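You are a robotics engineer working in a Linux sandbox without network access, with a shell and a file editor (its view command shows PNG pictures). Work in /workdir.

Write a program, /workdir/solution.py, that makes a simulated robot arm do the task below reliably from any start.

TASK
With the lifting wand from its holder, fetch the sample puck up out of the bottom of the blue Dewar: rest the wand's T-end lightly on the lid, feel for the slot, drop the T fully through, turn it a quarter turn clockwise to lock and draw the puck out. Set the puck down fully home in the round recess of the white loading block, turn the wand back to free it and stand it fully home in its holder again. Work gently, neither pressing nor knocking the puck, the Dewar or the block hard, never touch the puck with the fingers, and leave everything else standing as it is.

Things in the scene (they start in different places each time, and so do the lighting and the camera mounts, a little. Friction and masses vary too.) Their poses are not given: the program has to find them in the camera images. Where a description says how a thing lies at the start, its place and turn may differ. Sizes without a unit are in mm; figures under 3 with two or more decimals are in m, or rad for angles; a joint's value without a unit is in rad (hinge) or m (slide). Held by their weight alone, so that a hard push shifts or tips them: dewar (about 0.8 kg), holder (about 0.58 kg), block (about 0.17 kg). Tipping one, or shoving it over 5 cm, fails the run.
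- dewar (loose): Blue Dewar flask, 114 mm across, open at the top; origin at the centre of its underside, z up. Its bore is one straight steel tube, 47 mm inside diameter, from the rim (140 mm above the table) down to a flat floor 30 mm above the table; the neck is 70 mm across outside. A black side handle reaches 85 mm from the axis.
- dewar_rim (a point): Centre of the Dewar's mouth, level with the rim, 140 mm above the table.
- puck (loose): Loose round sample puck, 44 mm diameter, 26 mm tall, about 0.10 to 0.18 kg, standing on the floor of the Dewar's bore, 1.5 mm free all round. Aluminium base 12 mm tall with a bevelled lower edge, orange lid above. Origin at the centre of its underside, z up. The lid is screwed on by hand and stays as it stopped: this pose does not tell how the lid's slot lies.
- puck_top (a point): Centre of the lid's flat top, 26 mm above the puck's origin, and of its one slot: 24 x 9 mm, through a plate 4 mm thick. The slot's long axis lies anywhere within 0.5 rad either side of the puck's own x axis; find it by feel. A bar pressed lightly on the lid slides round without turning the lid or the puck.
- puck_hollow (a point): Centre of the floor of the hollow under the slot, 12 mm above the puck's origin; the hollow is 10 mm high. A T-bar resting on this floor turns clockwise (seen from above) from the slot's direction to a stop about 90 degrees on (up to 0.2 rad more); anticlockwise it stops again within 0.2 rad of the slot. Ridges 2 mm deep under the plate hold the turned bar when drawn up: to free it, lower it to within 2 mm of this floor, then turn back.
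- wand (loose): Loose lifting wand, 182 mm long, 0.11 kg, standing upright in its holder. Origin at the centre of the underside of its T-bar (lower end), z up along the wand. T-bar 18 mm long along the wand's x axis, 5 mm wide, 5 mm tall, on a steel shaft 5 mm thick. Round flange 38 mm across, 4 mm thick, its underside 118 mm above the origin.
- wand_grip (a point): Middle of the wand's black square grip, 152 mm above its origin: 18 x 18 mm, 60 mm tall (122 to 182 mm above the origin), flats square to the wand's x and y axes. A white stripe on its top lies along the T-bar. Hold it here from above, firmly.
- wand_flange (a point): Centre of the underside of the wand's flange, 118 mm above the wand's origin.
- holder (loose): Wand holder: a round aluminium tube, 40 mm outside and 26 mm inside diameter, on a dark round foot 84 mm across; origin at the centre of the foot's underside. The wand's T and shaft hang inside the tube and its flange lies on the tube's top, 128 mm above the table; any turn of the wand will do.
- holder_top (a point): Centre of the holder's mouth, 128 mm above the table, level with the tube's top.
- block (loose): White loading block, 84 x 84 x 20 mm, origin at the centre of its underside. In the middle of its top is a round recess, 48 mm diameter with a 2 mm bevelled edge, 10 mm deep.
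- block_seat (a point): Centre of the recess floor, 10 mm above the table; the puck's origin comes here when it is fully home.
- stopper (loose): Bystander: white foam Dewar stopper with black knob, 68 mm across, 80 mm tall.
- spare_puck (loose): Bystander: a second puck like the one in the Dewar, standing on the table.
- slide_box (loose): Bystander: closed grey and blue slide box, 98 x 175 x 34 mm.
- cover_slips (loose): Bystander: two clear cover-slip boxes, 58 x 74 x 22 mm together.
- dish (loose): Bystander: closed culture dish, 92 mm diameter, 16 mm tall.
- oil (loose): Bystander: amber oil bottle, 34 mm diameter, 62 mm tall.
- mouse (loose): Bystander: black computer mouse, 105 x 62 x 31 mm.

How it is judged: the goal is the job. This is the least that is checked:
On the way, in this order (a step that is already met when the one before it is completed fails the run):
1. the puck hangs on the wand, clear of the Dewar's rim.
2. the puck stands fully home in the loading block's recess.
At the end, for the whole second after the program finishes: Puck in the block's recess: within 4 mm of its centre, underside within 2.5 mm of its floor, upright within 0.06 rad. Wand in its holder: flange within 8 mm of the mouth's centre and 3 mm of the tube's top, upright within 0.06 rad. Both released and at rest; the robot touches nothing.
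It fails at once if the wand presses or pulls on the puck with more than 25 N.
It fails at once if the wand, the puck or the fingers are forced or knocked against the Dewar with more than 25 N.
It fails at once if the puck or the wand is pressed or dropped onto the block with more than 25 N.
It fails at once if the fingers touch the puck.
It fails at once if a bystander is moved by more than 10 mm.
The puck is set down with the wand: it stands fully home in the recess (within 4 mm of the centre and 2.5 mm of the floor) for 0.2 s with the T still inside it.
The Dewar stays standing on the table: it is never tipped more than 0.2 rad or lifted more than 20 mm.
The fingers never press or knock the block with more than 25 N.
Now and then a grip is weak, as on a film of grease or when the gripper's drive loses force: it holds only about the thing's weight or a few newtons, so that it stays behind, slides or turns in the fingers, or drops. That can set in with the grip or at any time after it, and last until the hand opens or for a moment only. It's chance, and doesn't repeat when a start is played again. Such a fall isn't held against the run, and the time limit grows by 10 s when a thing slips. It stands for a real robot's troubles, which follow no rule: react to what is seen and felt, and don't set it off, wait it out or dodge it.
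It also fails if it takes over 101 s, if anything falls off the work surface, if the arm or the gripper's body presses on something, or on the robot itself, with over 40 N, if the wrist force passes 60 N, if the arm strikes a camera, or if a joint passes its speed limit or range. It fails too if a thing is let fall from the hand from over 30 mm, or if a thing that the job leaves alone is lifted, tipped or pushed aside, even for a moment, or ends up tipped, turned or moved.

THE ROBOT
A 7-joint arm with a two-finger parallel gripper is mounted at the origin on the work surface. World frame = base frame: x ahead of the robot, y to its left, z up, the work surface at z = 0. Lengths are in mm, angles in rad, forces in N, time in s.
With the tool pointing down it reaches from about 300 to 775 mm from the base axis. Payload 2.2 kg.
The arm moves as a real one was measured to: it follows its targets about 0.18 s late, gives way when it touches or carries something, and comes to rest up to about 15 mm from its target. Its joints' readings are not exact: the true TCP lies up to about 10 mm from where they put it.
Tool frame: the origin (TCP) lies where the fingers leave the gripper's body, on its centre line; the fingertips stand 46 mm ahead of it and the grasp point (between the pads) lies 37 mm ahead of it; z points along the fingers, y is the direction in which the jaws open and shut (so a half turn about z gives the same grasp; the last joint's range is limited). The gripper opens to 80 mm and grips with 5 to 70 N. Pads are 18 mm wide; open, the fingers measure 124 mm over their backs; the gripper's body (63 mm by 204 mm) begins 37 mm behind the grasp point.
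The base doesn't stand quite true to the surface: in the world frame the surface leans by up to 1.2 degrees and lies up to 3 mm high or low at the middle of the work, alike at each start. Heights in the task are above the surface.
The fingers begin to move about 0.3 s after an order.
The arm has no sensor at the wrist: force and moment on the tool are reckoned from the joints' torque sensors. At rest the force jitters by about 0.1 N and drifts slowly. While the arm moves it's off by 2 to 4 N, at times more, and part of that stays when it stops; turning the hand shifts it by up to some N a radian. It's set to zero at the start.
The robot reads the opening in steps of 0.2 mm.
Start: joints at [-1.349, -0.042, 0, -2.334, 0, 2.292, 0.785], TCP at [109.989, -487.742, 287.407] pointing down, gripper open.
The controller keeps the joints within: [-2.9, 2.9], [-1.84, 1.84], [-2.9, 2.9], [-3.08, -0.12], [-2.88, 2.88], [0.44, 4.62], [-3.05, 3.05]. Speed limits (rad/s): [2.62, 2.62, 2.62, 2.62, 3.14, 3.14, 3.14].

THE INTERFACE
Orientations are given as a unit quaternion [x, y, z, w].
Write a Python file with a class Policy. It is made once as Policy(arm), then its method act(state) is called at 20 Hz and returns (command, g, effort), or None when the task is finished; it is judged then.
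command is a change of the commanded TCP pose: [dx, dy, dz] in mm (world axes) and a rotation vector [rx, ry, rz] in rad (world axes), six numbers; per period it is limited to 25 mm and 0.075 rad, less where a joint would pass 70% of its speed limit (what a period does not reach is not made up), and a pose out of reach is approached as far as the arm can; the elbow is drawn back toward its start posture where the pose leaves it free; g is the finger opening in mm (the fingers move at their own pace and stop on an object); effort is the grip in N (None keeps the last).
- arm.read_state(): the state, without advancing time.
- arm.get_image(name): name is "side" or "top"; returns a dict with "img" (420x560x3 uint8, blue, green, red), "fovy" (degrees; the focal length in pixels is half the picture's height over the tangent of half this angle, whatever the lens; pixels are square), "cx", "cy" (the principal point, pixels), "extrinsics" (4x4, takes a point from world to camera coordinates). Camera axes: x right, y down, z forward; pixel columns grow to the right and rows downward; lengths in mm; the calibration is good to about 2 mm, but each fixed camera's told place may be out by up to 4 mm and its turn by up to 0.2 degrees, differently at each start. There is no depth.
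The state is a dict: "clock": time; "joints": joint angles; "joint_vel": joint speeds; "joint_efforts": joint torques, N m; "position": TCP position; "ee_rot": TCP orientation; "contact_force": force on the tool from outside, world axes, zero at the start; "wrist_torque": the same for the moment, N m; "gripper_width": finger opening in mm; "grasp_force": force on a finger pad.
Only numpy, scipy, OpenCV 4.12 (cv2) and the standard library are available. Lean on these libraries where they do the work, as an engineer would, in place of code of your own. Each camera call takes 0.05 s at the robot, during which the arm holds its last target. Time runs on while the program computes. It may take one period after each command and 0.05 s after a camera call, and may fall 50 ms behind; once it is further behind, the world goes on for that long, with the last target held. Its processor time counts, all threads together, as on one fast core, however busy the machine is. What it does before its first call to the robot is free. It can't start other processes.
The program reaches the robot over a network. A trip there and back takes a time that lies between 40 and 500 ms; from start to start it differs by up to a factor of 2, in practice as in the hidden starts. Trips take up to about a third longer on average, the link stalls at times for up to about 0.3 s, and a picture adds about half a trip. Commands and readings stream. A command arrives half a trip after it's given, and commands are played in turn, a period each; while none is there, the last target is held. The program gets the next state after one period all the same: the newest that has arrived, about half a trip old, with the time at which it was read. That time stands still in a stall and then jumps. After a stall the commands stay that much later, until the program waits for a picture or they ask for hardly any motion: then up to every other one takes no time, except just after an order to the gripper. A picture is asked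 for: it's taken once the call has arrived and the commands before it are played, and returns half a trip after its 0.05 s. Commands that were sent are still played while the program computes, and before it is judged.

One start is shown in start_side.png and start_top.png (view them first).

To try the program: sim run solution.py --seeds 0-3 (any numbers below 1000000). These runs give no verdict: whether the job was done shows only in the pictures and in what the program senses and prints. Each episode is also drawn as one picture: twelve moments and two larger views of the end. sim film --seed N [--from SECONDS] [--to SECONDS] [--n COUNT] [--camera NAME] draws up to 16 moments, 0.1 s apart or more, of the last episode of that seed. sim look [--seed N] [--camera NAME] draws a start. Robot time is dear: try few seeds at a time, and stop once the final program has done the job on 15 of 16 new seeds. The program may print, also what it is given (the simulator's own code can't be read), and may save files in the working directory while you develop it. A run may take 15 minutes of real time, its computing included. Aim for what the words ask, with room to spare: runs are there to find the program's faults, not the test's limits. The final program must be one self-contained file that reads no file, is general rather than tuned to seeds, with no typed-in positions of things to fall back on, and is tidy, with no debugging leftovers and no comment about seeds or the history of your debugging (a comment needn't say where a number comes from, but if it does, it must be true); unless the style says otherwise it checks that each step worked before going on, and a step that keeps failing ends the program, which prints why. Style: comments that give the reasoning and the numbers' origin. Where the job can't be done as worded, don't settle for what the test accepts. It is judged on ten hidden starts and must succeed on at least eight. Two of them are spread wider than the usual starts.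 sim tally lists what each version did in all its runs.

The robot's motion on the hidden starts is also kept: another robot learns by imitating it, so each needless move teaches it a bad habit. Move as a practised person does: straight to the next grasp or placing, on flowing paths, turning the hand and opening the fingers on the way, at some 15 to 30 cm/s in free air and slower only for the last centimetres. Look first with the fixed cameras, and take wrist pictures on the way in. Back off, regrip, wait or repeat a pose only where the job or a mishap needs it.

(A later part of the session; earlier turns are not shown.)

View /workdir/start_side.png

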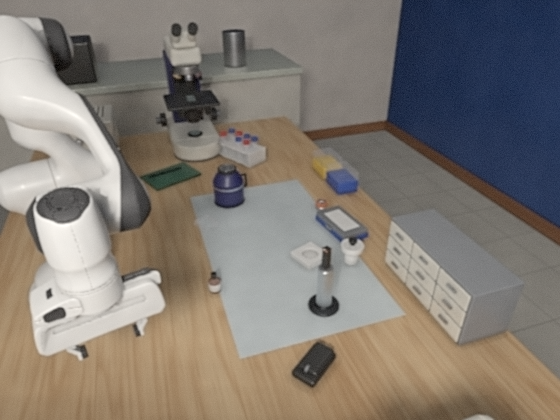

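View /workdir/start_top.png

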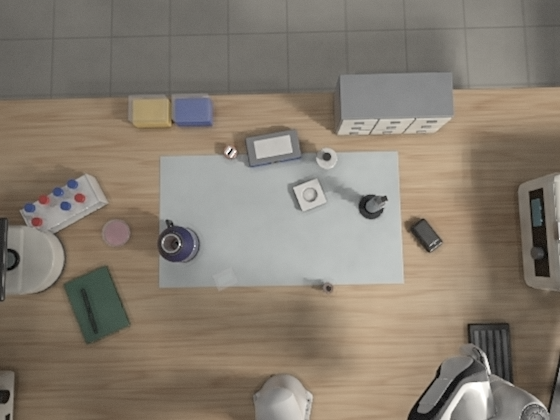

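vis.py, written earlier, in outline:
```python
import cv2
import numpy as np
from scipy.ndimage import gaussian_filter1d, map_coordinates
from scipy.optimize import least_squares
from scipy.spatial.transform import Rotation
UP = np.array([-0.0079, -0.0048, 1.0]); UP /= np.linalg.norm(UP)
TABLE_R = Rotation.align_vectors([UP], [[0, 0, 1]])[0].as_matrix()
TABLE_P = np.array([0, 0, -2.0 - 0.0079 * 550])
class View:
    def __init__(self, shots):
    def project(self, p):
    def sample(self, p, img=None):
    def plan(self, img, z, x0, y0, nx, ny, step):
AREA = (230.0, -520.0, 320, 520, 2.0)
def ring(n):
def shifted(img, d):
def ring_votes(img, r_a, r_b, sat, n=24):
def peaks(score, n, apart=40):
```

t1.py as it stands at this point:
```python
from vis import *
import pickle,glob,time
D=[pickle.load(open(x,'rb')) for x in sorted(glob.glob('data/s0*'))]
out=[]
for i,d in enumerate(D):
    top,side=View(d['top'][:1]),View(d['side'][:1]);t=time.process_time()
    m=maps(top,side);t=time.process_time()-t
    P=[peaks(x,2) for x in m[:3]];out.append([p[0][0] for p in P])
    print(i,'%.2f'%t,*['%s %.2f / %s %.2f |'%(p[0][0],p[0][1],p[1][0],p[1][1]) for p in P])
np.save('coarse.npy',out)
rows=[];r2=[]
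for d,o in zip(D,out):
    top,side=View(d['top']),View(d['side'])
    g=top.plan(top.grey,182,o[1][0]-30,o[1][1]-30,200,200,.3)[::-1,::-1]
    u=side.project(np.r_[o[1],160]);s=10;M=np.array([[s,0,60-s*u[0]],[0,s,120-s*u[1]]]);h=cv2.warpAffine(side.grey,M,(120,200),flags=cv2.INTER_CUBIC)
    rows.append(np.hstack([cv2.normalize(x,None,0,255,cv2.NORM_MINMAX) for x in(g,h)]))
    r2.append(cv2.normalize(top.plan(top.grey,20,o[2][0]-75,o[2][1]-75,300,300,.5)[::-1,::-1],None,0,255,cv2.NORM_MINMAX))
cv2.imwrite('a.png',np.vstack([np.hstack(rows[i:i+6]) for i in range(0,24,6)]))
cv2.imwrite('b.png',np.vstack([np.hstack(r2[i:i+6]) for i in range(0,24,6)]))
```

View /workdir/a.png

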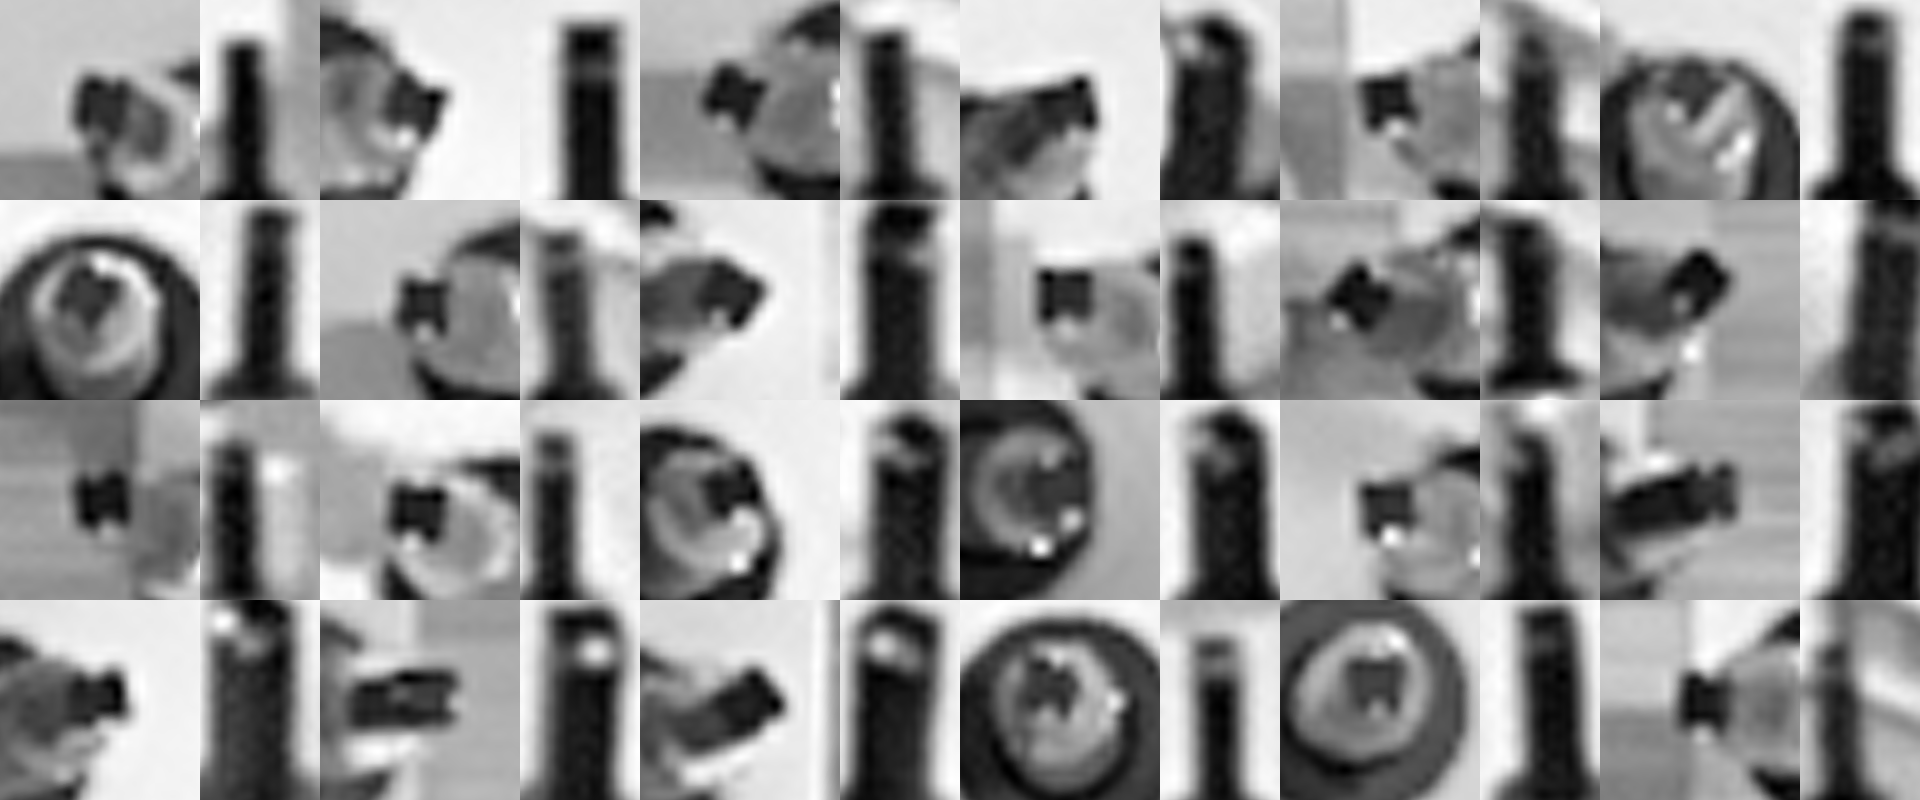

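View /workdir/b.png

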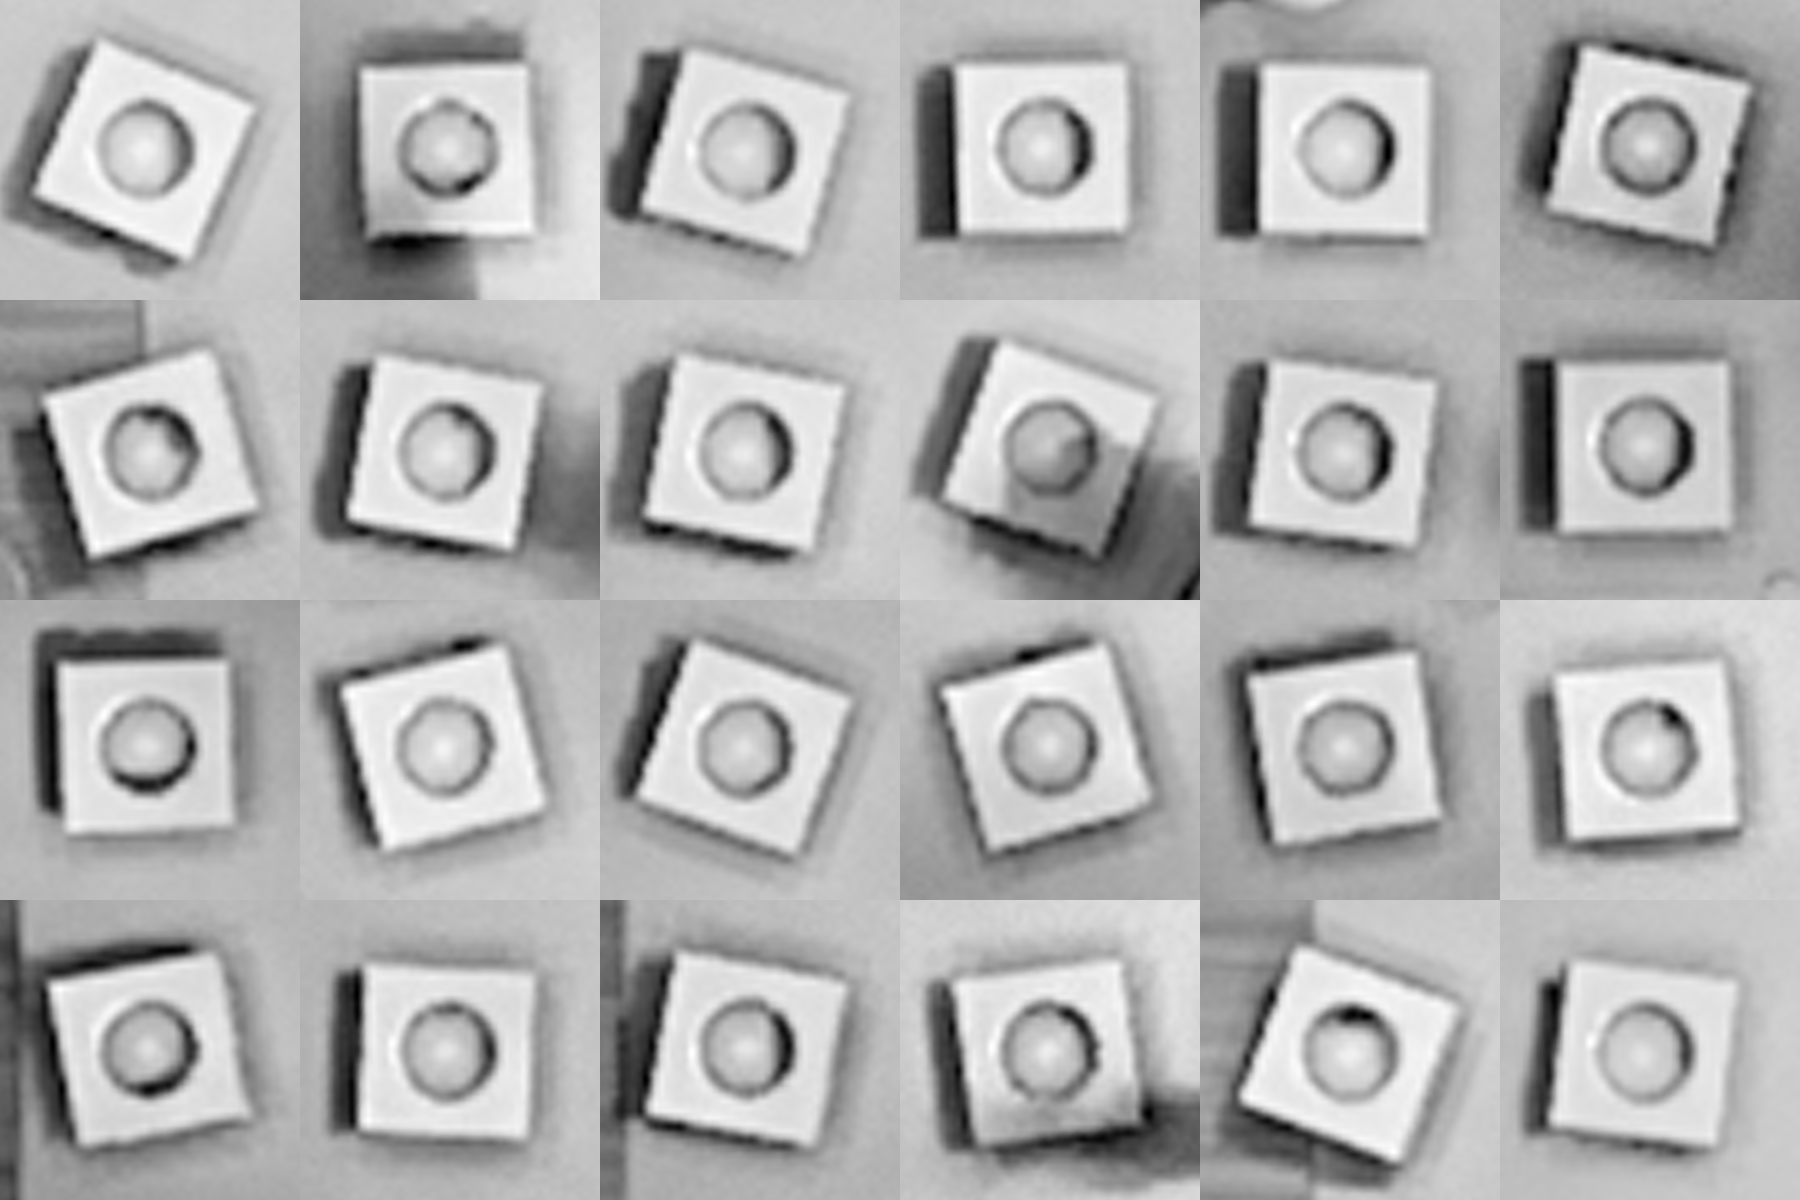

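```bash
cd /workdir; cat >> vis.py <<'E'

from scipy.special import ndtr
def edge_offsets(view, pts, normals, reach, order=1):
    s = np.arange(-reach - 5, reach + 5.01, 0.25)
    prof = view.sample(pts[:, None] + s[:, None] * normals[:, None])
    resp = gaussian_filter1d(prof, 4, axis=1, order=order)[:, 20:-20] * (4 if order == 1 else -16)
    k = resp.argmax(axis=1)
    inside = (k > 0) & (k < resp.shape[1] - 1)
    return s[20:-20][k], resp.max(axis=1) * inside
def robust_fit(a, b, strength):
    w = np.sqrt(np.clip(strength / max(np.percentile(strength, 60), 1e-6), 0, 1))
    fit = least_squares(lambda x: w * (a @ x - b), np.zeros(a.shape[1]), lambda x: w[:, None] * a, loss="cauchy", f_scale=0.5)
    return fit.x, np.mean((np.abs(a @ fit.x - b) < 1) & (w > 0.5))
def fit_circle(view, xy, radius, z, order=1):
    u = np.c_[ring(60), np.zeros(60)]
    for reach in (5, 3):
        h = z(u @ (view.eye - [*xy, 0])) if callable(z) else z
        pts = np.r_[xy, 0] + radius * u; pts[:, 2] = h
        off, st = edge_offsets(view, pts, u, reach, order)
        x, share = robust_fit(np.c_[u[:, :2], np.ones(60)], off, st)
        xy, radius = xy + x[:2], radius + x[2]
    return xy, radius, share
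def fit_block(view, xy, yaw):
    along = np.tile(np.linspace(-34, 34, 15), 4); half = 42
    for reach in (6, 3):
        a = yaw + np.repeat(np.arange(4), 15) * np.pi / 2
        u = np.c_[np.cos(a), np.sin(a), 0 * a]; v = np.cross([0, 0, 1], u)
        off, st = edge_offsets(view, np.r_[xy, 20] + half * u + along[:, None] * v, -u, reach)
        x, share = robust_fit(np.c_[u[:, :2], -along, np.ones(60)], -off, st)
        xy, yaw, half = xy + x[:2], yaw + x[2], half + x[3]
    return xy, half, share
def patch(view, centre, radius):
    u = view.project(centre); n = int(radius * view.f / np.linalg.norm(view.eye - centre)) + 2
    px = (np.mgrid[-n:n + 1, -n:n + 1].reshape(2, -1).T + np.rint(u)).astype(int)
    ray = np.c_[(px - view.c) / view.f, np.ones(len(px))] @ view.R
    xy = (view.eye + ray * ((centre[2] - view.eye[2]) / ray[:, 2:]))[:, :2] - centre[:2]
    k = np.linalg.norm(xy, axis=1) < radius
    return xy[k], view.grey[px[k, 1], px[k, 0]]
BLUR = 1.6
def bar(x, half): return ndtr((half - x) / BLUR) - ndtr((-half - x) / BLUR)
def regress(basis, y, ridge=1e-3):
    bt = np.swapaxes(basis, -1, -2)
    c = np.linalg.solve(bt @ basis + ridge * np.eye(basis.shape[-1]), (bt @ y)[..., None])
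    return c[..., 0], (((basis @ c)[..., 0] - y) ** 2).mean(axis=-1)
def fit_grip(top, xy, dbg=False):
    p, y = patch(top, np.r_[xy, 182], 18); y = np.log(y + 10); y = y - y.mean()
    down = (top.eye[:2] - xy) / (top.eye[2] - 182)
    ang = np.arctan2(p[:, 1], p[:, 0])
    bg = np.maximum(0, 1 - np.abs((ang[:, None] - np.arange(7) * 2 * np.pi / 7 + np.pi) % (2 * np.pi) - np.pi) * 7 / (2 * np.pi))
    def cost(g):
        d = p - g[:, None, :2]; c, s = np.cos(g[:, 2:]), np.sin(g[:, 2:])
        loc = lambda d: (d[..., 0] * c + d[..., 1] * s, d[..., 1] * c - d[..., 0] * s)
        a, b = loc(d); face = bar(a, 8.5) * bar(b, 8.5)
        body = face
        for h in (20, 40, 58):
            a2, b2 = loc(d - down * h); body = np.maximum(body, bar(a2, 8.5) * bar(b2, 8.5))
        stripe = bar(b, 1.5)
        cols = [face, body - face, stripe * bar(a, 8), stripe * bar(a - 7.5, 2), stripe * bar(a + 7.5, 2)]
        B = np.concatenate([np.stack(cols, -1), (1 - body)[..., None] * bg], -1)
        k, e = regress(B, y)
        return e * (1 + 0.5 * (k[:, 3] + k[:, 4] < 0)), k, B
    g = np.mgrid[-1.5:1.6:1.5, -1.5:1.6:1.5, -np.pi / 2:np.pi / 2 - .01:np.pi / 24].reshape(3, -1).T
    e = cost(g)[0]; best = g[e.argmin()]; prof = e.reshape(9, -1).min(0)
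    for s in (1, .5):
        g = best + s * np.mgrid[-1:2, -1:2, -2:3].reshape(3, -1).T * [.7, .7, .04]
        e, k, B = cost(g); best = g[e.argmin()]
    if dbg: return best, prof, k[e.argmin()], e.min()
    return xy + best[:2], best[2]
def slot_costs(top, xy):
    centre = np.r_[xy, 56]
    p, y = patch(top, centre, 17)
    at_rim = p + (top.eye[:2] - xy - p) * 84 / (top.eye[2] - 56)
    k = np.linalg.norm(at_rim, axis=1) < 21.5
    p, y = p[k], np.log(y[k] + 10)
    if len(y) < 12: return None
    y = y - y.mean()
    g = np.mgrid[-1:1.1, -1:1.1, -np.pi / 2:np.pi / 2 - .01:np.pi / 60].reshape(3, -1).T
    d = p - g[:, None, :2]; c, s = np.cos(g[:, 2:]), np.sin(g[:, 2:])
    m = bar(d[..., 0] * c + d[..., 1] * s, 11.5) * bar(d[..., 1] * c - d[..., 0] * s, 4)
    B = np.stack([m, np.ones_like(m), np.broadcast_to((p ** 2).sum(1) / 300, m.shape)], -1)
    co, e = regress(B, y); e[co[:, 0] > 0] = y.var()
    return g[e.argmin()], e.reshape(9, -1).min(0), len(y), y.var()
E
cat > t2.py <<'E'
from vis import *
import pickle,glob,time
np.set_printoptions(precision=2,suppress=True,linewidth=200)
D=[pickle.load(open(x,'rb')) for x in sorted(glob.glob('data/s0*'))]
out=np.load('coarse.npy');rows=[]
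for i,(d,o) in enumerate(zip(D,out)):
    top,side=View(d['top'][:1]),View(d['side'][:1])
    dw=fit_circle(top,o[0],27,140,2); dw2=fit_circle(top,o[0],57,lambda s:np.where(s>0,3,75))
    h=fit_circle(top,o[1],42,lambda s:np.where(s>0,0,8))
    m=maps(top,side);b=fit_block(top,o[2],m[3][int((o[2][0]-AREA[0])/2),int((o[2][1]-AREA[1])/2)])
    t=time.process_time();g=fit_grip(top,h[0],True);t=time.process_time()-t
    g2=fit_grip(View(d['top'][1:]),h[0],True)
    sl=slot_costs(top,dw[0])
    pr=g[1]/g[1].min();j=pr.argmin()
    print(i,'D',dw[0],np.array(dw[1:]),dw2[0]-dw[0],'H',np.array(h[1:]),'B',np.array(b[1:]),'G',g[0],round(g2[0][2],2),pr[[(j+6)%24,(j+12)%24,(j+18)%24]],'%.2f'%t,'S',sl[0],sl[2],'%.2f'%(sl[1].min()/sl[3]),((sl[1]<1.5*sl[1].min()).sum()))
    def tile(xy,z,off,th,L,Wd):
        im=cv2.cvtColor(cv2.normalize(top.plan(top.grey,z,xy[0]-24,xy[1]-24,160,160,.3),None,0,255,cv2.NORM_MINMAX).astype(np.uint8),cv2.COLOR_GRAY2BGR)
        u=np.array([np.cos(th),np.sin(th)]);v=np.array([-u[1],u[0]])
        P=np.array([off+a*L*u+b*Wd*v for a,b in((1,1),(1,-1),(-1,-1),(-1,1))]);cv2.polylines(im,[np.int32((P[:,::-1]+24)/.3)],True,(0,0,255))
        cv2.polylines(im,[np.int32((np.array([off+u*20,off-u*20])[:,::-1]+24)/.3)],False,(0,255,0))
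        return im[::-1,::-1]
    rows.append(np.hstack([tile(h[0],182,g[0][:2],g[0][2],9,9),tile(dw[0],56,sl[0][:2],sl[0][2],12,4.5)]))
cv2.imwrite('a.png',np.vstack([np.hstack(rows[i:i+6]) for i in range(0,24,6)]))
E
OMP_NUM_THREADS=1 python3 t2.py
```

View /workdir/a.png

```text
0 D [ 525.61 -305.92] [25.6   0.88] [0.03 1.8 ] H [41.29  0.83] B [42.55  0.98] G [ 0.8   1.15 -0.24] -0.24 [2.39 1.07 2.7 ] 0.01 S [ 0.    1.   -0.37] 43 0.10 6
1 D [459.66 148.28] [25.95  0.98] [-0.14 -0.48] H [40.71  0.87] B [42.23  0.9 ] G [ 0.8  -1.85 -0.39] -0.39 [3.88 2.04 3.47] 0.01 S [0.   0.   0.26] 78 0.22 8
2 D [519.19 -92.62] [25.84  0.97] [ 0.57 -0.33] H [40.91  0.75] B [42.32  0.95] G [-0.35  2.55 -0.44] -0.44 [3.24 1.32 2.68] 0.01 S [ 1.    0.   -0.05] 80 0.24 10
3 D [552.48 273.97] [25.59  0.93] [-0.12 -0.17] H [40.33  0.83] B [42.34  0.82] G [1.5  0.   0.28] 0.28 [3.24 2.22 3.3 ] 0.01 S [ 0.   -1.    0.21] 47 0.32 12
4 D [713.89 -17.19] [25.47  0.92] [-0.16 -0.8 ] H [40.7   0.75] B [42.19  0.98] G [0.35 2.55 0.24] 0.26 [3.33 1.38 2.37] 0.01 S [0.   0.   0.16] 45 0.10 7
5 D [ 527.84 -237.52] [25.53  0.93] [1.48 1.02] H [40.6   0.87] B [42.13  0.9 ] G [ 1.85  0.35 -0.69] -0.69 [1.99 1.01 1.62] 0.01 S [ 0.    1.   -0.63] 51 0.22 11
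6 D [ 571.46 -204.8 ] [25.78  0.95] [-0.9   1.06] H [41.3   0.93] B [43.8   0.72] G [ 2.55  0.7  -0.62] -0.62 [1.49 1.19 2.05] 0.01 S [ 1.    0.   -0.21] 61 0.23 9
7 D [ 607.92 -226.49] [25.57  0.95] [0.6  1.44] H [40.79  0.83] B [42.45  0.93] G [-0.35  1.85 -0.06] -0.06 [3.22 1.36 2.81] 0.01 S [-1.    1.    0.16] 50 0.38 12
8 D [439.15  17.23] [25.63  0.92] [ 0.81 -0.69] H [40.61  0.83] B [42.52  0.9 ] G [-0.35 -1.15 -0.5 ] -0.48 [7.07 3.42 8.11] 0.01 S [0.   0.   0.26] 88 0.20 8
9 D [ 555.09 -258.46] [25.63  0.98] [1.9  1.82] H [40.5   0.77] B [42.27  0.97] G [ 0.8  -1.85  0.  ] 0.0 [4.37 1.49 4.17] 0.01 S [1.   1.   0.63] 49 0.27 12
10 D [ 580.64 -282.37] [25.64  0.93] [-0.02  1.05] H [41.14  0.77] B [41.94  0.93] G [ 0.35  2.55 -0.69] -0.71 [2.76 1.89 2.37] 0.01 S [ 0.    1.   -0.79] 45 0.10 7
11 D [ 439.49 -115.25] [25.73  1.  ] [0.21 0.09] H [40.76  0.77] B [41.95  0.75] G [ 0.8  -0.8  -0.73] -0.71 [2.71 1.35 3.05] 0.01 S [ 0.    0.   -0.63] 86 0.23 8
12 D [ 632.09 -209.07] [26.06  0.9 ] [0.33 0.92] H [40.56  0.75] B [42.76  0.9 ] G [0.8  1.85 0.17] 0.17 [3.71 1.42 3.66] 0.01 S [-1.    0.   -0.26] 49 0.22 11
13 D [ 471.66 -249.74] [25.68  0.93] [2.13 1.1 ] H [41.19  0.82] B [42.64  0.98] G [ 0.35  1.5  -0.15] -0.13 [4.31 1.93 3.92] 0.01 S [ 1.    1.   -0.94] 58 0.18 7
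14 D [662.85 270.65] [25.77  0.95] [-0.35  0.56] H [40.93  0.88] B [42.34  0.92] G [ 0.7  -0.35  0.33] 0.33 [2.31 1.46 2.25] 0.01 S [-1.    0.    1.15] 36 0.17 13
15 D [653.06 153.63] [25.61  0.97] [-0.65  0.63] H [41.1   0.93] B [42.38  0.98] G [-0.7  -2.55  0.31] 0.31 [2.56 2.23 1.98] 0.01 S [ 0.   -1.   -1.31] 49 0.17 7
16 D [ 396.38 -318.93] [25.63  0.9 ] [1.66 0.45] H [40.57  0.82] B [42.62  0.98] G [ 1.85 -1.85  0.13] 0.13 [5.39 2.56 5.96] 0.01 S [ 1.    1.   -0.52] 48 0.16 7
17 D [490.59 -89.38] [25.62  0.97] [-0.3   0.76] H [41.43  0.78] B [42.14  0.85] G [ 1.5  -2.55  0.11] 0.11 [3.82 1.75 3.01] 0.01 S [ 1.    0.   -0.05] 88 0.21 8
18 D [653.48  76.09] [25.49  0.98] [-0.38 -0.28] H [40.57  0.82] B [42.8  0.8] G [ 1.5  -1.5   0.17] 0.17 [3.46 2.01 3.63] 0.01 S [-1.    0.   -0.26] 57 0.22 11
19 D [409.78 308.07] [25.68  0.93] [ 0.34 -0.3 ] H [41.19  0.82] B [42.08  0.83] G [ 0.35  0.   -1.59] -1.59 [3.34 1.76 3.28] 0.01 S [ 1.   -1.   -0.73] 42 0.26 14
20 D [465.51  -0.07] [25.65  0.98] [-1.03  0.68] H [41.36  0.78] B [42.23  0.73] G [ 1.15 -2.2   0.63] 0.65 [4.04 1.8  4.49] 0.01 S [-1.  -1.  -0.1] 86 0.19 8
21 D [ 559.83 -156.52] [25.67  1.  ] [ 1.13 -0.95] H [41.21  0.93] B [41.99  0.87] G [ 1.15  0.35 -0.24] -0.22 [1.35 1.12 1.36] 0.01 S [ 0.    1.   -1.41] 68 0.16 8
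22 D [ 480.85 -270.13] [25.7   0.98] [-1.11  1.01] H [41.18  0.87] B [42.52  0.9 ] G [ 0.    0.   -0.02] 0.0 [2.94 1.27 3.09] 0.01 S [-1.    0.   -0.31] 54 0.12 5
23 D [683.78  29.8 ] [25.77  0.92] [-0.79 -0.33] H [40.73  0.82] B [42.12  0.92] G [-0.35  2.55 -0.11] 1.44 [2.91 1.01 2.41] 0.01 S [-1.    0.   -0.47] 57 0.13 6
```

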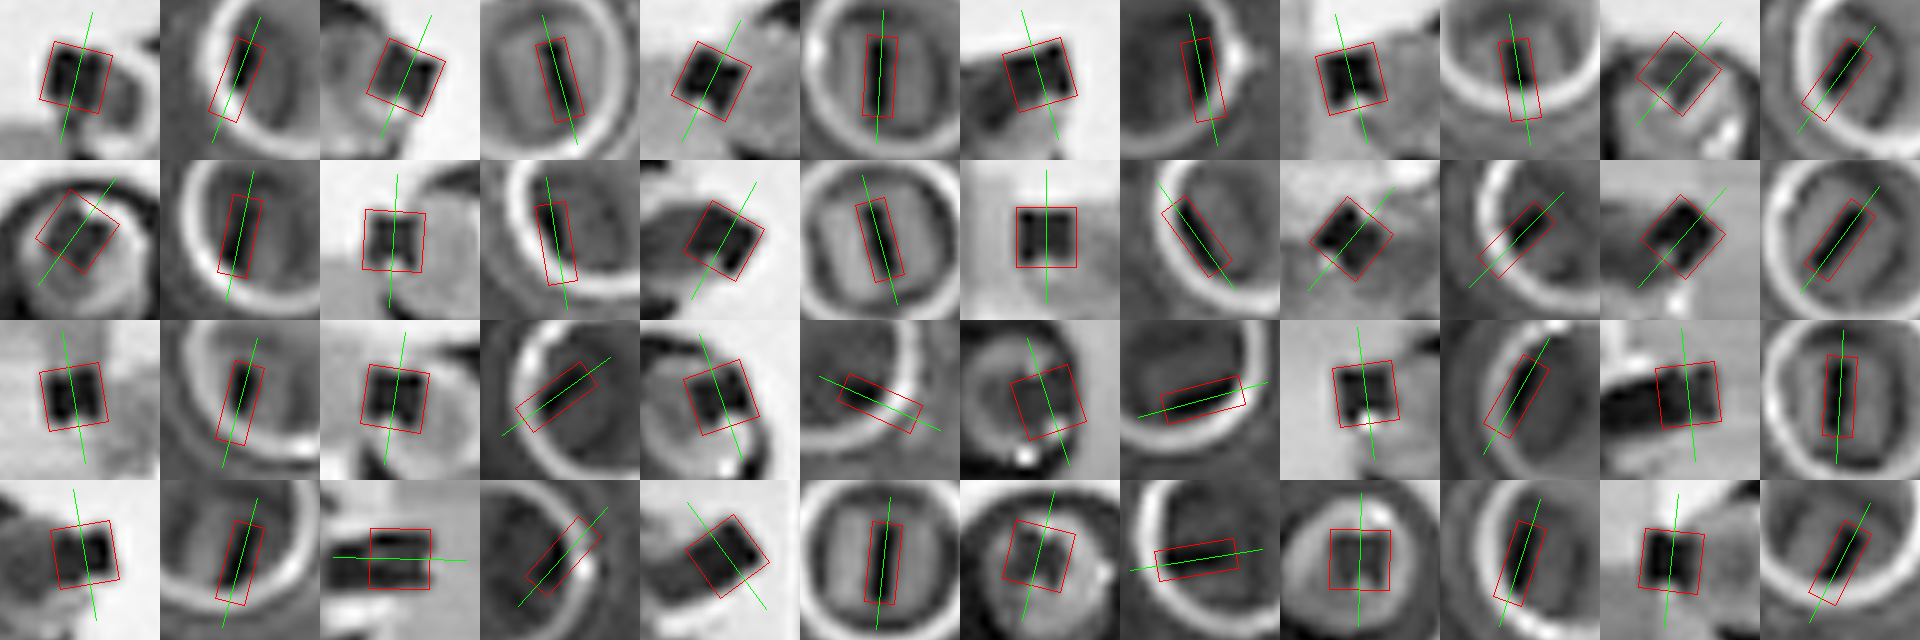

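```bash
cd /workdir; cat > t3.py <<'E'
from vis import *
import vis,pickle,glob,time
np.set_printoptions(precision=2,suppress=True,linewidth=200)
D=[pickle.load(open(x,'rb')) for x in sorted(glob.glob('data/s0*'))]
out=np.load('coarse.npy')
src=open('vis.py').read().replace("y = np.log(y + 10); y = y - y.mean()","y = (y - y.mean())/y.std()").replace("-1.5:1.6:1.5, -1.5:1.6:1.5","-3:3.1:1.5, -3:3.1:1.5").replace("e.reshape(9, -1).min(0)\n    for","e.reshape(25, -1).min(0)\n    for").replace("8.5","HALF")
exec(src)
for gam,HALF,BLUR in ((1,8.5,1.6),(2.2,9,1.6),(2.2,9,1.2),(1.5,9,1.4),(1,8.5,1.2)):
  R=[]
  for i,(d,o) in enumerate(zip(D,out)):
    top=View(d['top'][:1]);top.grey=255*(top.grey/255)**gam
    dw=fit_circle(top,o[0],27,140,2); dw2=fit_circle(top,o[0],57,lambda s:np.where(s>0,3,75))
    h=fit_circle(top,o[1],42,lambda s:np.where(s>0,0,8))
    g=fit_grip(top,h[0],True);pr=g[1]/g[1].min();j=pr.argmin()
    R.append([*(dw2[0]-dw[0]),dw[1],h[1],*h[0],*g[0],pr[(j+6)%24],pr[(j+12)%24],g[3]])
  R=np.array(R);print(gam,R.mean(0),R.std(0))
  print(R[:,5].round(),R[:,6],R[:,7],R[:,8],R[:,10],sep='\n')
E
OMP_NUM_THREADS=1 python3 t3.py
```

```text
1 [  0.22   0.42  25.68  40.9  547.41   2.81   0.85   0.09  -0.2    3.82   1.77   0.09] [  0.9    0.8    0.13   0.31  62.28 270.5    1.16   1.91   0.48   1.68   0.61   0.08]
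[ 248. -256.  307. -226.  329.    2.    5.  227. -320.  328.  355. -346.  359.  191. -176. -182.  255. -358. -310. -347. -325.   47.  -77.  340.]
[ 1.15  0.7  -0.35  1.5   0.35  2.3   4.05 -0.35 -0.35  0.8   0.    0.8   0.8   0.35  0.7  -1.15  1.5   1.5   1.5   0.35  1.15  3.35  0.   -0.35]
[ 1.5  -2.2   2.65 -0.35  2.65  0.35  1.15  1.85 -1.5  -1.5   3.35 -1.15  1.85  1.5  -0.8  -3.35 -1.85 -2.3  -1.5  -0.35 -2.3   1.85  0.    2.65]
[-0.22 -0.39 -0.45  0.26  0.26 -0.69 -0.77 -0.06 -0.52  0.02 -0.71 -0.75  0.17 -0.15  0.3   0.24  0.13  0.09  0.17 -1.59  0.65 -0.56 -0.04 -0.13]
[1.05 1.6  1.35 2.14 1.98 1.   1.25 1.46 3.02 2.11 2.61 1.31 1.73 1.89 1.51 2.5  3.31 2.03 1.97 1.87 1.15 1.24 1.18 1.17]
2.2 [  0.15   0.62  25.59  41.83 547.3    2.93   0.86  -0.04  -0.2    3.59   1.66   0.1 ] [  0.75   0.8    0.06   0.19  62.3  270.47   1.21   1.95   0.48   1.81   0.53   0.08]
[ 248. -256.  307. -226.  329.    2.    5.  227. -320.  328.  355. -346.  359.  191. -175. -182.  255. -358. -310. -347. -325.   47.  -77.  340.]
[ 1.15  0.35 -0.35  1.15  0.35  2.65  4.05  0.    0.    0.8   0.    0.8   0.7   0.    0.35 -1.5   1.15  1.5   1.85  0.35  1.15  3.7   0.    0.35]
[ 1.5  -2.2   2.65 -0.7   2.3   0.    1.15  1.5  -1.85 -1.85  3.35 -1.15  1.5   1.5  -1.15 -3.35 -1.85 -2.65 -1.85 -0.35 -2.3   2.2   0.    2.65]
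[-0.24 -0.41 -0.45  0.26  0.29 -0.69 -0.77 -0.06 -0.52  0.02 -0.71 -0.75  0.15 -0.15  0.28  0.26  0.13  0.11  0.15 -1.55  0.63 -0.64 -0.09 -0.09]
[1.02 1.45 1.89 1.95 1.87 1.   1.27 1.4  2.12 1.78 2.33 1.14 1.75 1.78 1.52 2.66 3.19 1.99 1.66 1.59 1.12 1.31 1.05 1.1 ]
2.2 [  0.15   0.62  25.59  41.83 547.3    2.93   0.85   0.01  -0.2    3.43   1.54   0.11] [  0.75   0.8    0.06   0.19  62.3  270.47   1.2    1.98   0.48   1.79   0.49   0.08]
[ 248. -256.  307. -226.  329.    2.    5.  227. -320.  328.  355. -346.  359.  191. -175. -182.  255. -358. -310. -347. -325.   47.  -77.  340.]
[ 1.15  0.35 -0.35  1.15  0.35  2.3   3.7  -0.35  0.    0.8   0.    0.8   0.8   0.    0.35 -1.5   1.15  1.5   1.85  0.35  1.15  4.05  0.    0.7 ]
[ 1.5  -2.2   2.65 -0.7   2.3   0.    1.15  1.5  -1.85 -1.85  3.35 -1.15  1.5   1.5  -0.8  -3.35 -1.85 -2.65 -1.85 -0.35 -2.3   3.    0.    2.65]
[-0.17 -0.41 -0.47  0.28  0.28 -0.69 -0.77 -0.07 -0.52  0.   -0.71 -0.75  0.13 -0.13  0.32  0.26  0.13  0.13  0.18 -1.5   0.61 -0.77 -0.07 -0.05]
[1.02 1.42 1.25 1.33 1.71 1.   1.23 1.35 2.29 1.28 2.2  1.1  1.61 1.76 1.46 2.43 2.95 1.9  1.54 1.51 1.11 1.3  1.05 1.12]
1.5 [  0.16   0.5   25.63  41.3  547.37   2.89   0.78   0.13  -0.21   3.54   1.62   0.1 ] [  0.81   0.7    0.09   0.24  62.29 270.49   1.26   1.87   0.48   2.15   0.55   0.08]
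[ 248. -256.  307. -226.  329.    2.    5.  227. -320.  328.  355. -346.  359.  191. -175. -182.  255. -358. -310. -347. -325.   47.  -77.  340.]
[ 0.8   0.35 -0.7   1.15  0.35  2.3   4.05 -0.35  0.    0.8  -0.35  0.7   0.8   0.35  0.35 -1.15  1.5   1.15  1.85  0.35  1.15  4.05 -0.35 -0.35]
[ 1.15 -1.85  2.65 -0.35  2.3   0.35  1.5   1.5  -1.5  -1.85  3.35 -1.15  1.5   1.5  -0.8  -3.   -1.85 -2.3  -1.5   0.35 -2.2   2.65  0.    2.65]
[-0.26 -0.41 -0.45  0.28  0.26 -0.69 -0.85 -0.06 -0.52  0.   -0.71 -0.75  0.15 -0.15  0.32  0.28  0.13  0.13  0.15 -1.5   0.61 -0.75 -0.07 -0.13]
[1.05 1.58 1.29 1.59 1.8  1.01 1.29 1.43 3.18 1.35 2.04 1.19 1.37 1.87 1.37 2.51 2.79 1.92 1.93 1.54 1.26 1.25 1.08 1.16]
1 [  0.22   0.42  25.68  40.9  547.41   2.81   0.81   0.08  -0.2    3.72   1.67   0.1 ] [  0.9    0.8    0.13   0.31  62.28 270.5    1.     1.9    0.47   1.75   0.57   0.08]
[ 248. -256.  307. -226.  329.    2.    5.  227. -320.  328.  355. -346.  359.  191. -176. -182.  255. -358. -310. -347. -325.   47.  -77.  340.]
[ 0.8   0.7  -0.35  1.5   0.35  2.3   3.   -0.35 -0.35  0.8   0.    0.8   1.15  0.35  0.8  -0.8   1.5   1.5   1.5   0.35  1.15  3.    0.   -0.35]
[ 1.5  -1.85  2.65 -0.35  2.65  0.35  0.8   1.85 -1.5  -1.85  3.35 -1.15  1.85  1.5  -0.7  -3.35 -1.85 -2.3  -1.5  -0.35 -2.3   1.85  0.    2.65]
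[-0.21 -0.41 -0.47  0.3   0.24 -0.69 -0.69 -0.07 -0.52  0.   -0.71 -0.75  0.11 -0.13  0.31  0.22  0.13  0.09  0.19 -1.55  0.63 -0.6  -0.04 -0.13]
[1.02 1.55 1.32 2.02 1.79 1.   1.25 1.38 2.92 1.42 2.47 1.23 1.63 1.94 1.56 2.25 3.15 1.93 1.99 1.72 1.13 1.14 1.18 1.2 ]
```

```bash
cd /workdir; cat > t4.py <<'E'
from vis import *
import vis,pickle,glob,time
np.set_printoptions(precision=2,suppress=True,linewidth=200)
D=[pickle.load(open(x,'rb')) for x in sorted(glob.glob('data/s0*'))]
out=np.load('coarse.npy');X=np.load('cal.npy');rows=[];r2=[]
def corr(v,d):
    Rm=Rotation.from_rotvec(d[3:]).as_matrix();v.R=Rm@v.R;v.t=Rm@(v.t-d[:3]);v.eye=-v.R.T@v.t
for i,(d,o) in enumerate(zip(D,out)):
    top,side=View(d['top']),View(d['side']);corr(top,X[21+12*i:][:6]);corr(side,X[27+12*i:][:6]);side.c=side.c+[-.77,0]
    top.grey=255*(top.grey/255)**2.2
    h=fit_circle(top,o[1],42,lambda s:np.where(s>0,0,8))[0]
    v=np.r_[h,0]-side.eye;v[2]=0;v/=np.linalg.norm(v);r=np.array([v[1],-v[0],0])
    s=np.arange(-50,50,.625);z=np.arange(210,-40,-.625)
    im=side.sample(np.r_[h,0]+s[None,:,None]*r+z[:,None,None]*np.array([0,0,1]))
    im=cv2.cvtColor(cv2.normalize(im,None,0,255,cv2.NORM_MINMAX).astype(np.uint8),8);im[::4,80]=(0,0,255);im[::4,[48,112]]=(0,255,0)
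    for zz in(0,128,182): im[int((210-zz)/.625),::4]=(0,255,255)
    rows.append(im)
    if i in(5,6,21,15,22,19,10,9):
        g=top.plan(top.bgr,182,h[0]-35,h[1]-35,466,466,.15)[::-1,::-1];g=cv2.normalize(g,None,0,255,cv2.NORM_MINMAX).astype(np.uint8);cv2.circle(g,(233,233),3,(0,0,255));r2.append(g)
cv2.imwrite('a.png',np.vstack([np.hstack(rows[i:i+12]) for i in range(0,24,12)]))
cv2.imwrite('b.png',np.vstack([np.hstack(r2[i:i+4]) for i in (0,4)]))
E
python3 t4.py
```

View /workdir/a.png

View /workdir/b.png

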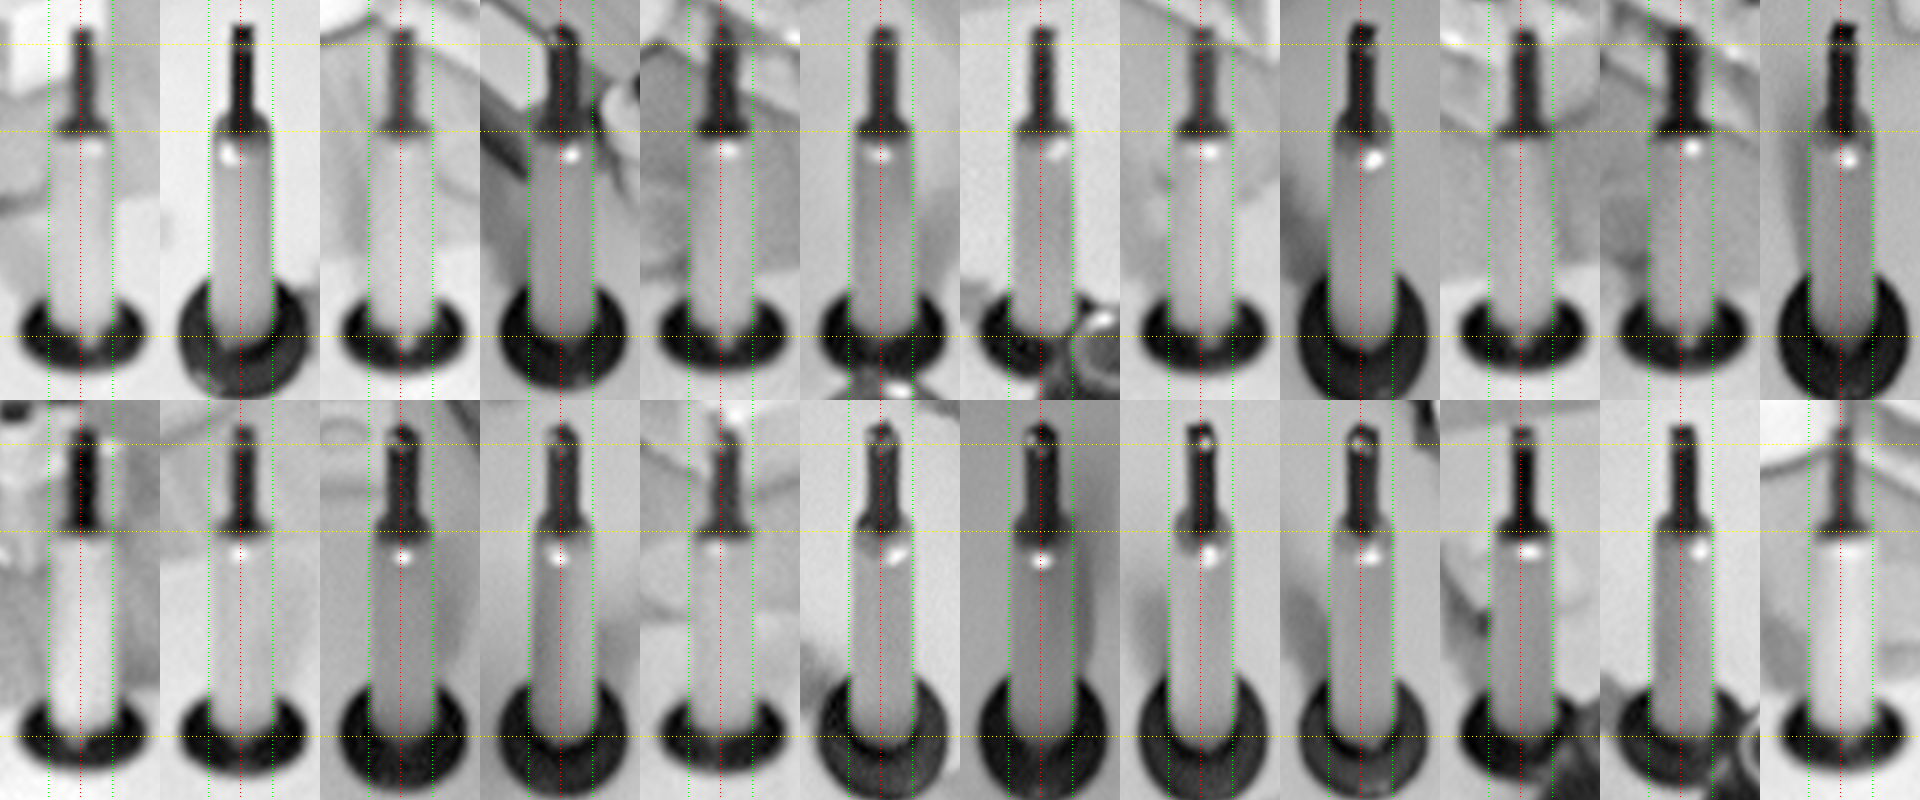

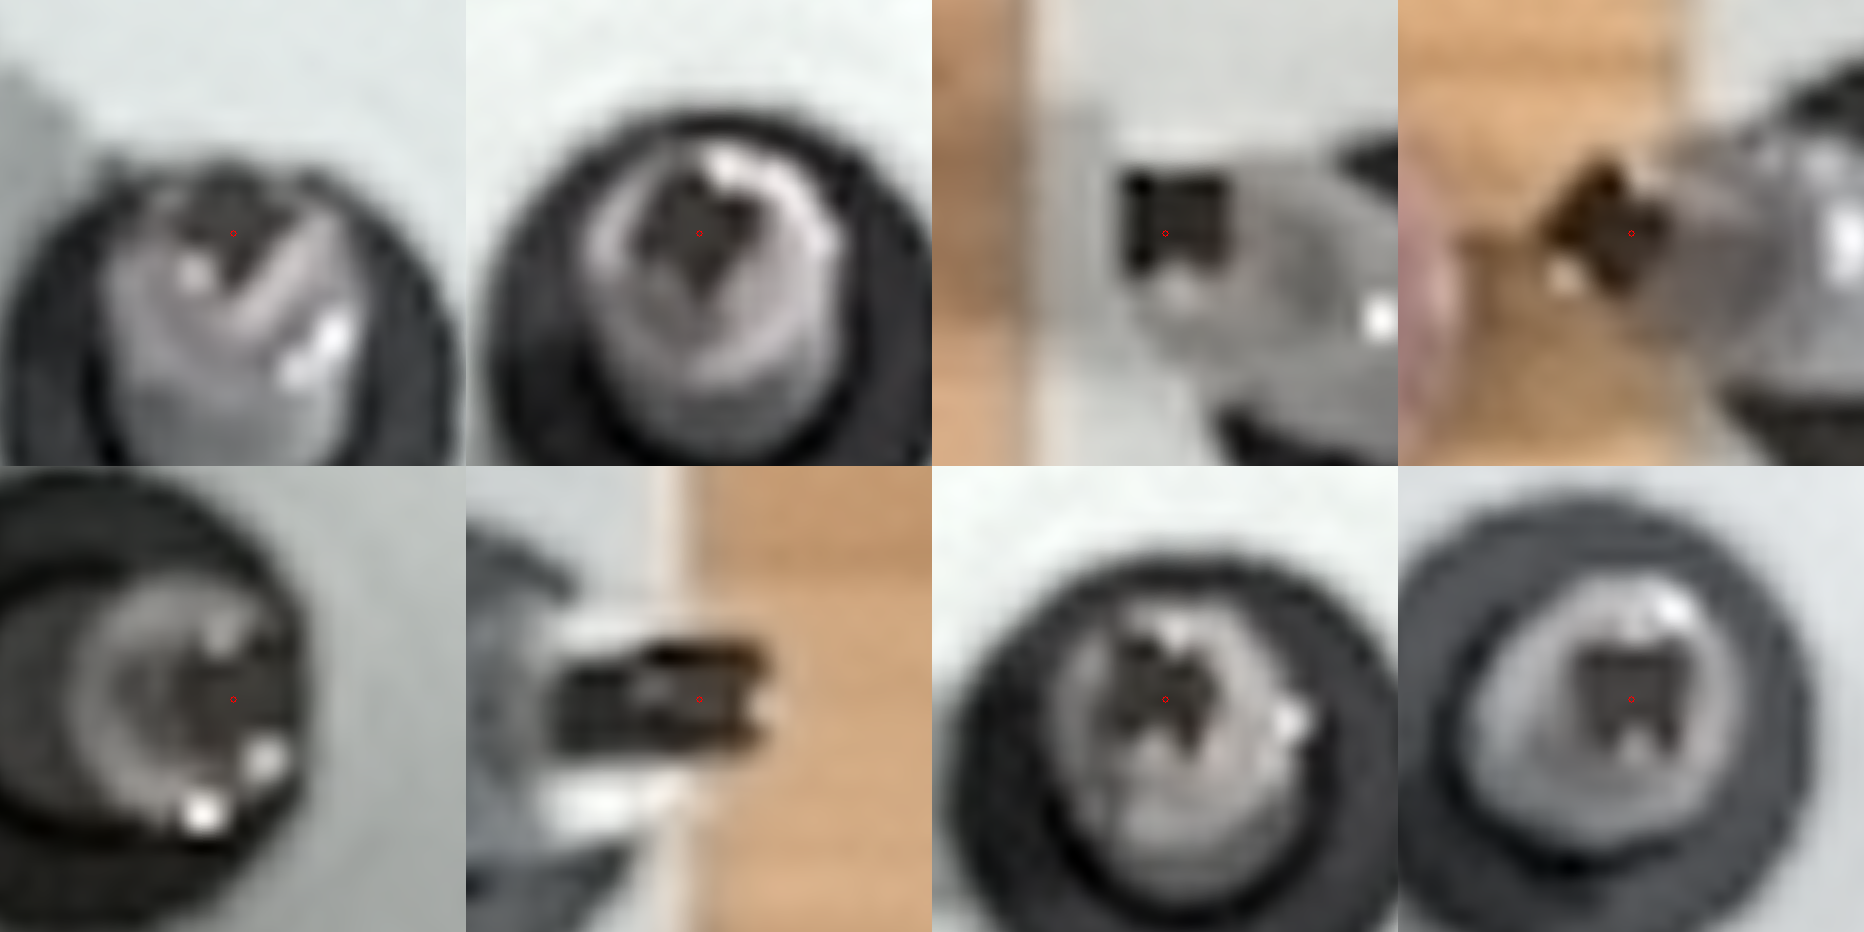

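```bash
cd /workdir; sed -i 's/182/192/g' vis.py t2.py; sed -i 's/,(1.5,9,1.4),(1,8.5,1.2)//; s/"-3:3.1:1.5, -3:3.1:1.5"/"-1:1.1:.5, -1:1.1:.5"/' t3.py; OMP_NUM_THREADS=1 python3 t3.py
```

```text
1 [  0.22   0.42  25.68  40.9  547.41   2.81  -0.09   0.11   0.02   3.53   1.6    0.1 ] [  0.9    0.8    0.13   0.31  62.28 270.5    0.71   1.1    0.67   1.72   0.43   0.09]
[ 248. -256.  307. -226.  329.    2.    5.  227. -320.  328.  355. -346.  359.  191. -176. -182.  255. -358. -310. -347. -325.   47.  -77.  340.]
[-0.5   0.   -0.65 -0.5  -0.5   0.85  1.35 -1.   -0.35 -0.35 -0.15 -0.35 -0.5  -0.65 -0.5  -0.65  0.5   0.5   0.65 -0.35  0.    2.05 -0.65 -0.5 ]
[-1.    0.    0.    1.35 -0.35 -0.15  0.5  -0.5   1.35 -2.05  0.    1.7  -1.   -0.35  1.   -1.7  -2.05  0.5   1.    2.05  0.5   1.2   0.65  0.  ]
[ 1.42 -0.39 -0.45  0.24  0.24  0.86 -0.63 -0.07 -0.52 -1.55 -0.69 -0.73  0.19 -0.17  0.35  0.27  0.33  0.09  0.17  1.48  0.65 -0.51 -0.04 -0.15]
[1.02 1.91 1.53 1.86 1.74 1.   1.19 1.43 2.86 1.2  1.91 1.43 1.76 1.89 1.55 2.3  1.04 1.76 1.86 1.78 1.84 1.25 1.1  1.29]
2.2 [  0.15   0.62  25.59  41.83 547.3    2.93  -0.11   0.     0.01   3.51   1.49   0.11] [  0.75   0.8    0.06   0.19  62.3  270.47   0.78   1.1    0.67   1.98   0.37   0.09]
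[ 248. -256.  307. -226.  329.    2.    5.  227. -320.  328.  355. -346.  359.  191. -175. -182.  255. -358. -310. -347. -325.   47.  -77.  340.]
[-0.5  -0.35 -0.5  -1.   -0.5   1.    1.7  -0.65  0.   -0.35  0.   -0.35 -0.35 -1.   -0.5  -1.35  0.    0.5   0.65 -0.35  0.    2.05 -0.5  -0.35]
[-1.    0.    0.    1.   -0.85 -0.5   0.35 -0.5   1.   -2.05  0.    1.7  -1.35 -0.35  0.5  -1.7  -2.05  0.5   0.65  2.05  0.5   1.7   0.5   0.  ]
[ 1.42 -0.39 -0.46  0.24  0.24  0.9  -0.64 -0.07 -0.54 -1.57 -0.69 -0.77  0.17 -0.17  0.32  0.27  0.35  0.09  0.17  1.5   0.65 -0.51 -0.09 -0.15]
[1.02 1.72 1.43 1.83 1.71 1.02 1.19 1.36 2.28 1.18 1.71 1.21 1.48 1.69 1.42 2.46 1.11 1.59 1.62 1.38 1.77 1.31 1.03 1.15]
2.2 [  0.15   0.62  25.59  41.83 547.3    2.93  -0.08   0.02   0.02   3.56   1.42   0.11] [  0.75   0.8    0.06   0.19  62.3  270.47   0.78   1.13   0.68   2.     0.35   0.09]
[ 248. -256.  307. -226.  329.    2.    5.  227. -320.  328.  355. -346.  359.  191. -175. -182.  255. -358. -310. -347. -325.   47.  -77.  340.]
[-0.5   0.   -0.5  -0.65 -0.15  1.    1.7  -1.    0.   -0.35 -0.35 -0.35  0.   -1.   -0.5  -1.35  0.    0.5   0.65 -0.35  0.    2.05 -0.5  -0.35]
[-1.    0.    0.    1.   -0.85 -0.85  0.35 -0.5   1.   -2.05  0.2   1.35 -1.35 -0.35  0.65 -1.7  -2.05  0.5   0.65  2.05  0.85  2.05  0.5   0.  ]
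[ 1.46 -0.41 -0.46  0.26  0.22  0.98 -0.64 -0.09 -0.52  1.56 -0.69 -0.75  0.15 -0.15  0.33  0.27  0.37  0.11  0.17 -1.53  0.65 -0.51 -0.07 -0.17]
[1.01 1.49 1.34 1.73 1.57 1.01 1.13 1.35 2.36 1.12 1.55 1.16 1.31 1.7  1.39 2.31 1.13 1.63 1.59 1.16 1.6  1.24 1.03 1.15]
```

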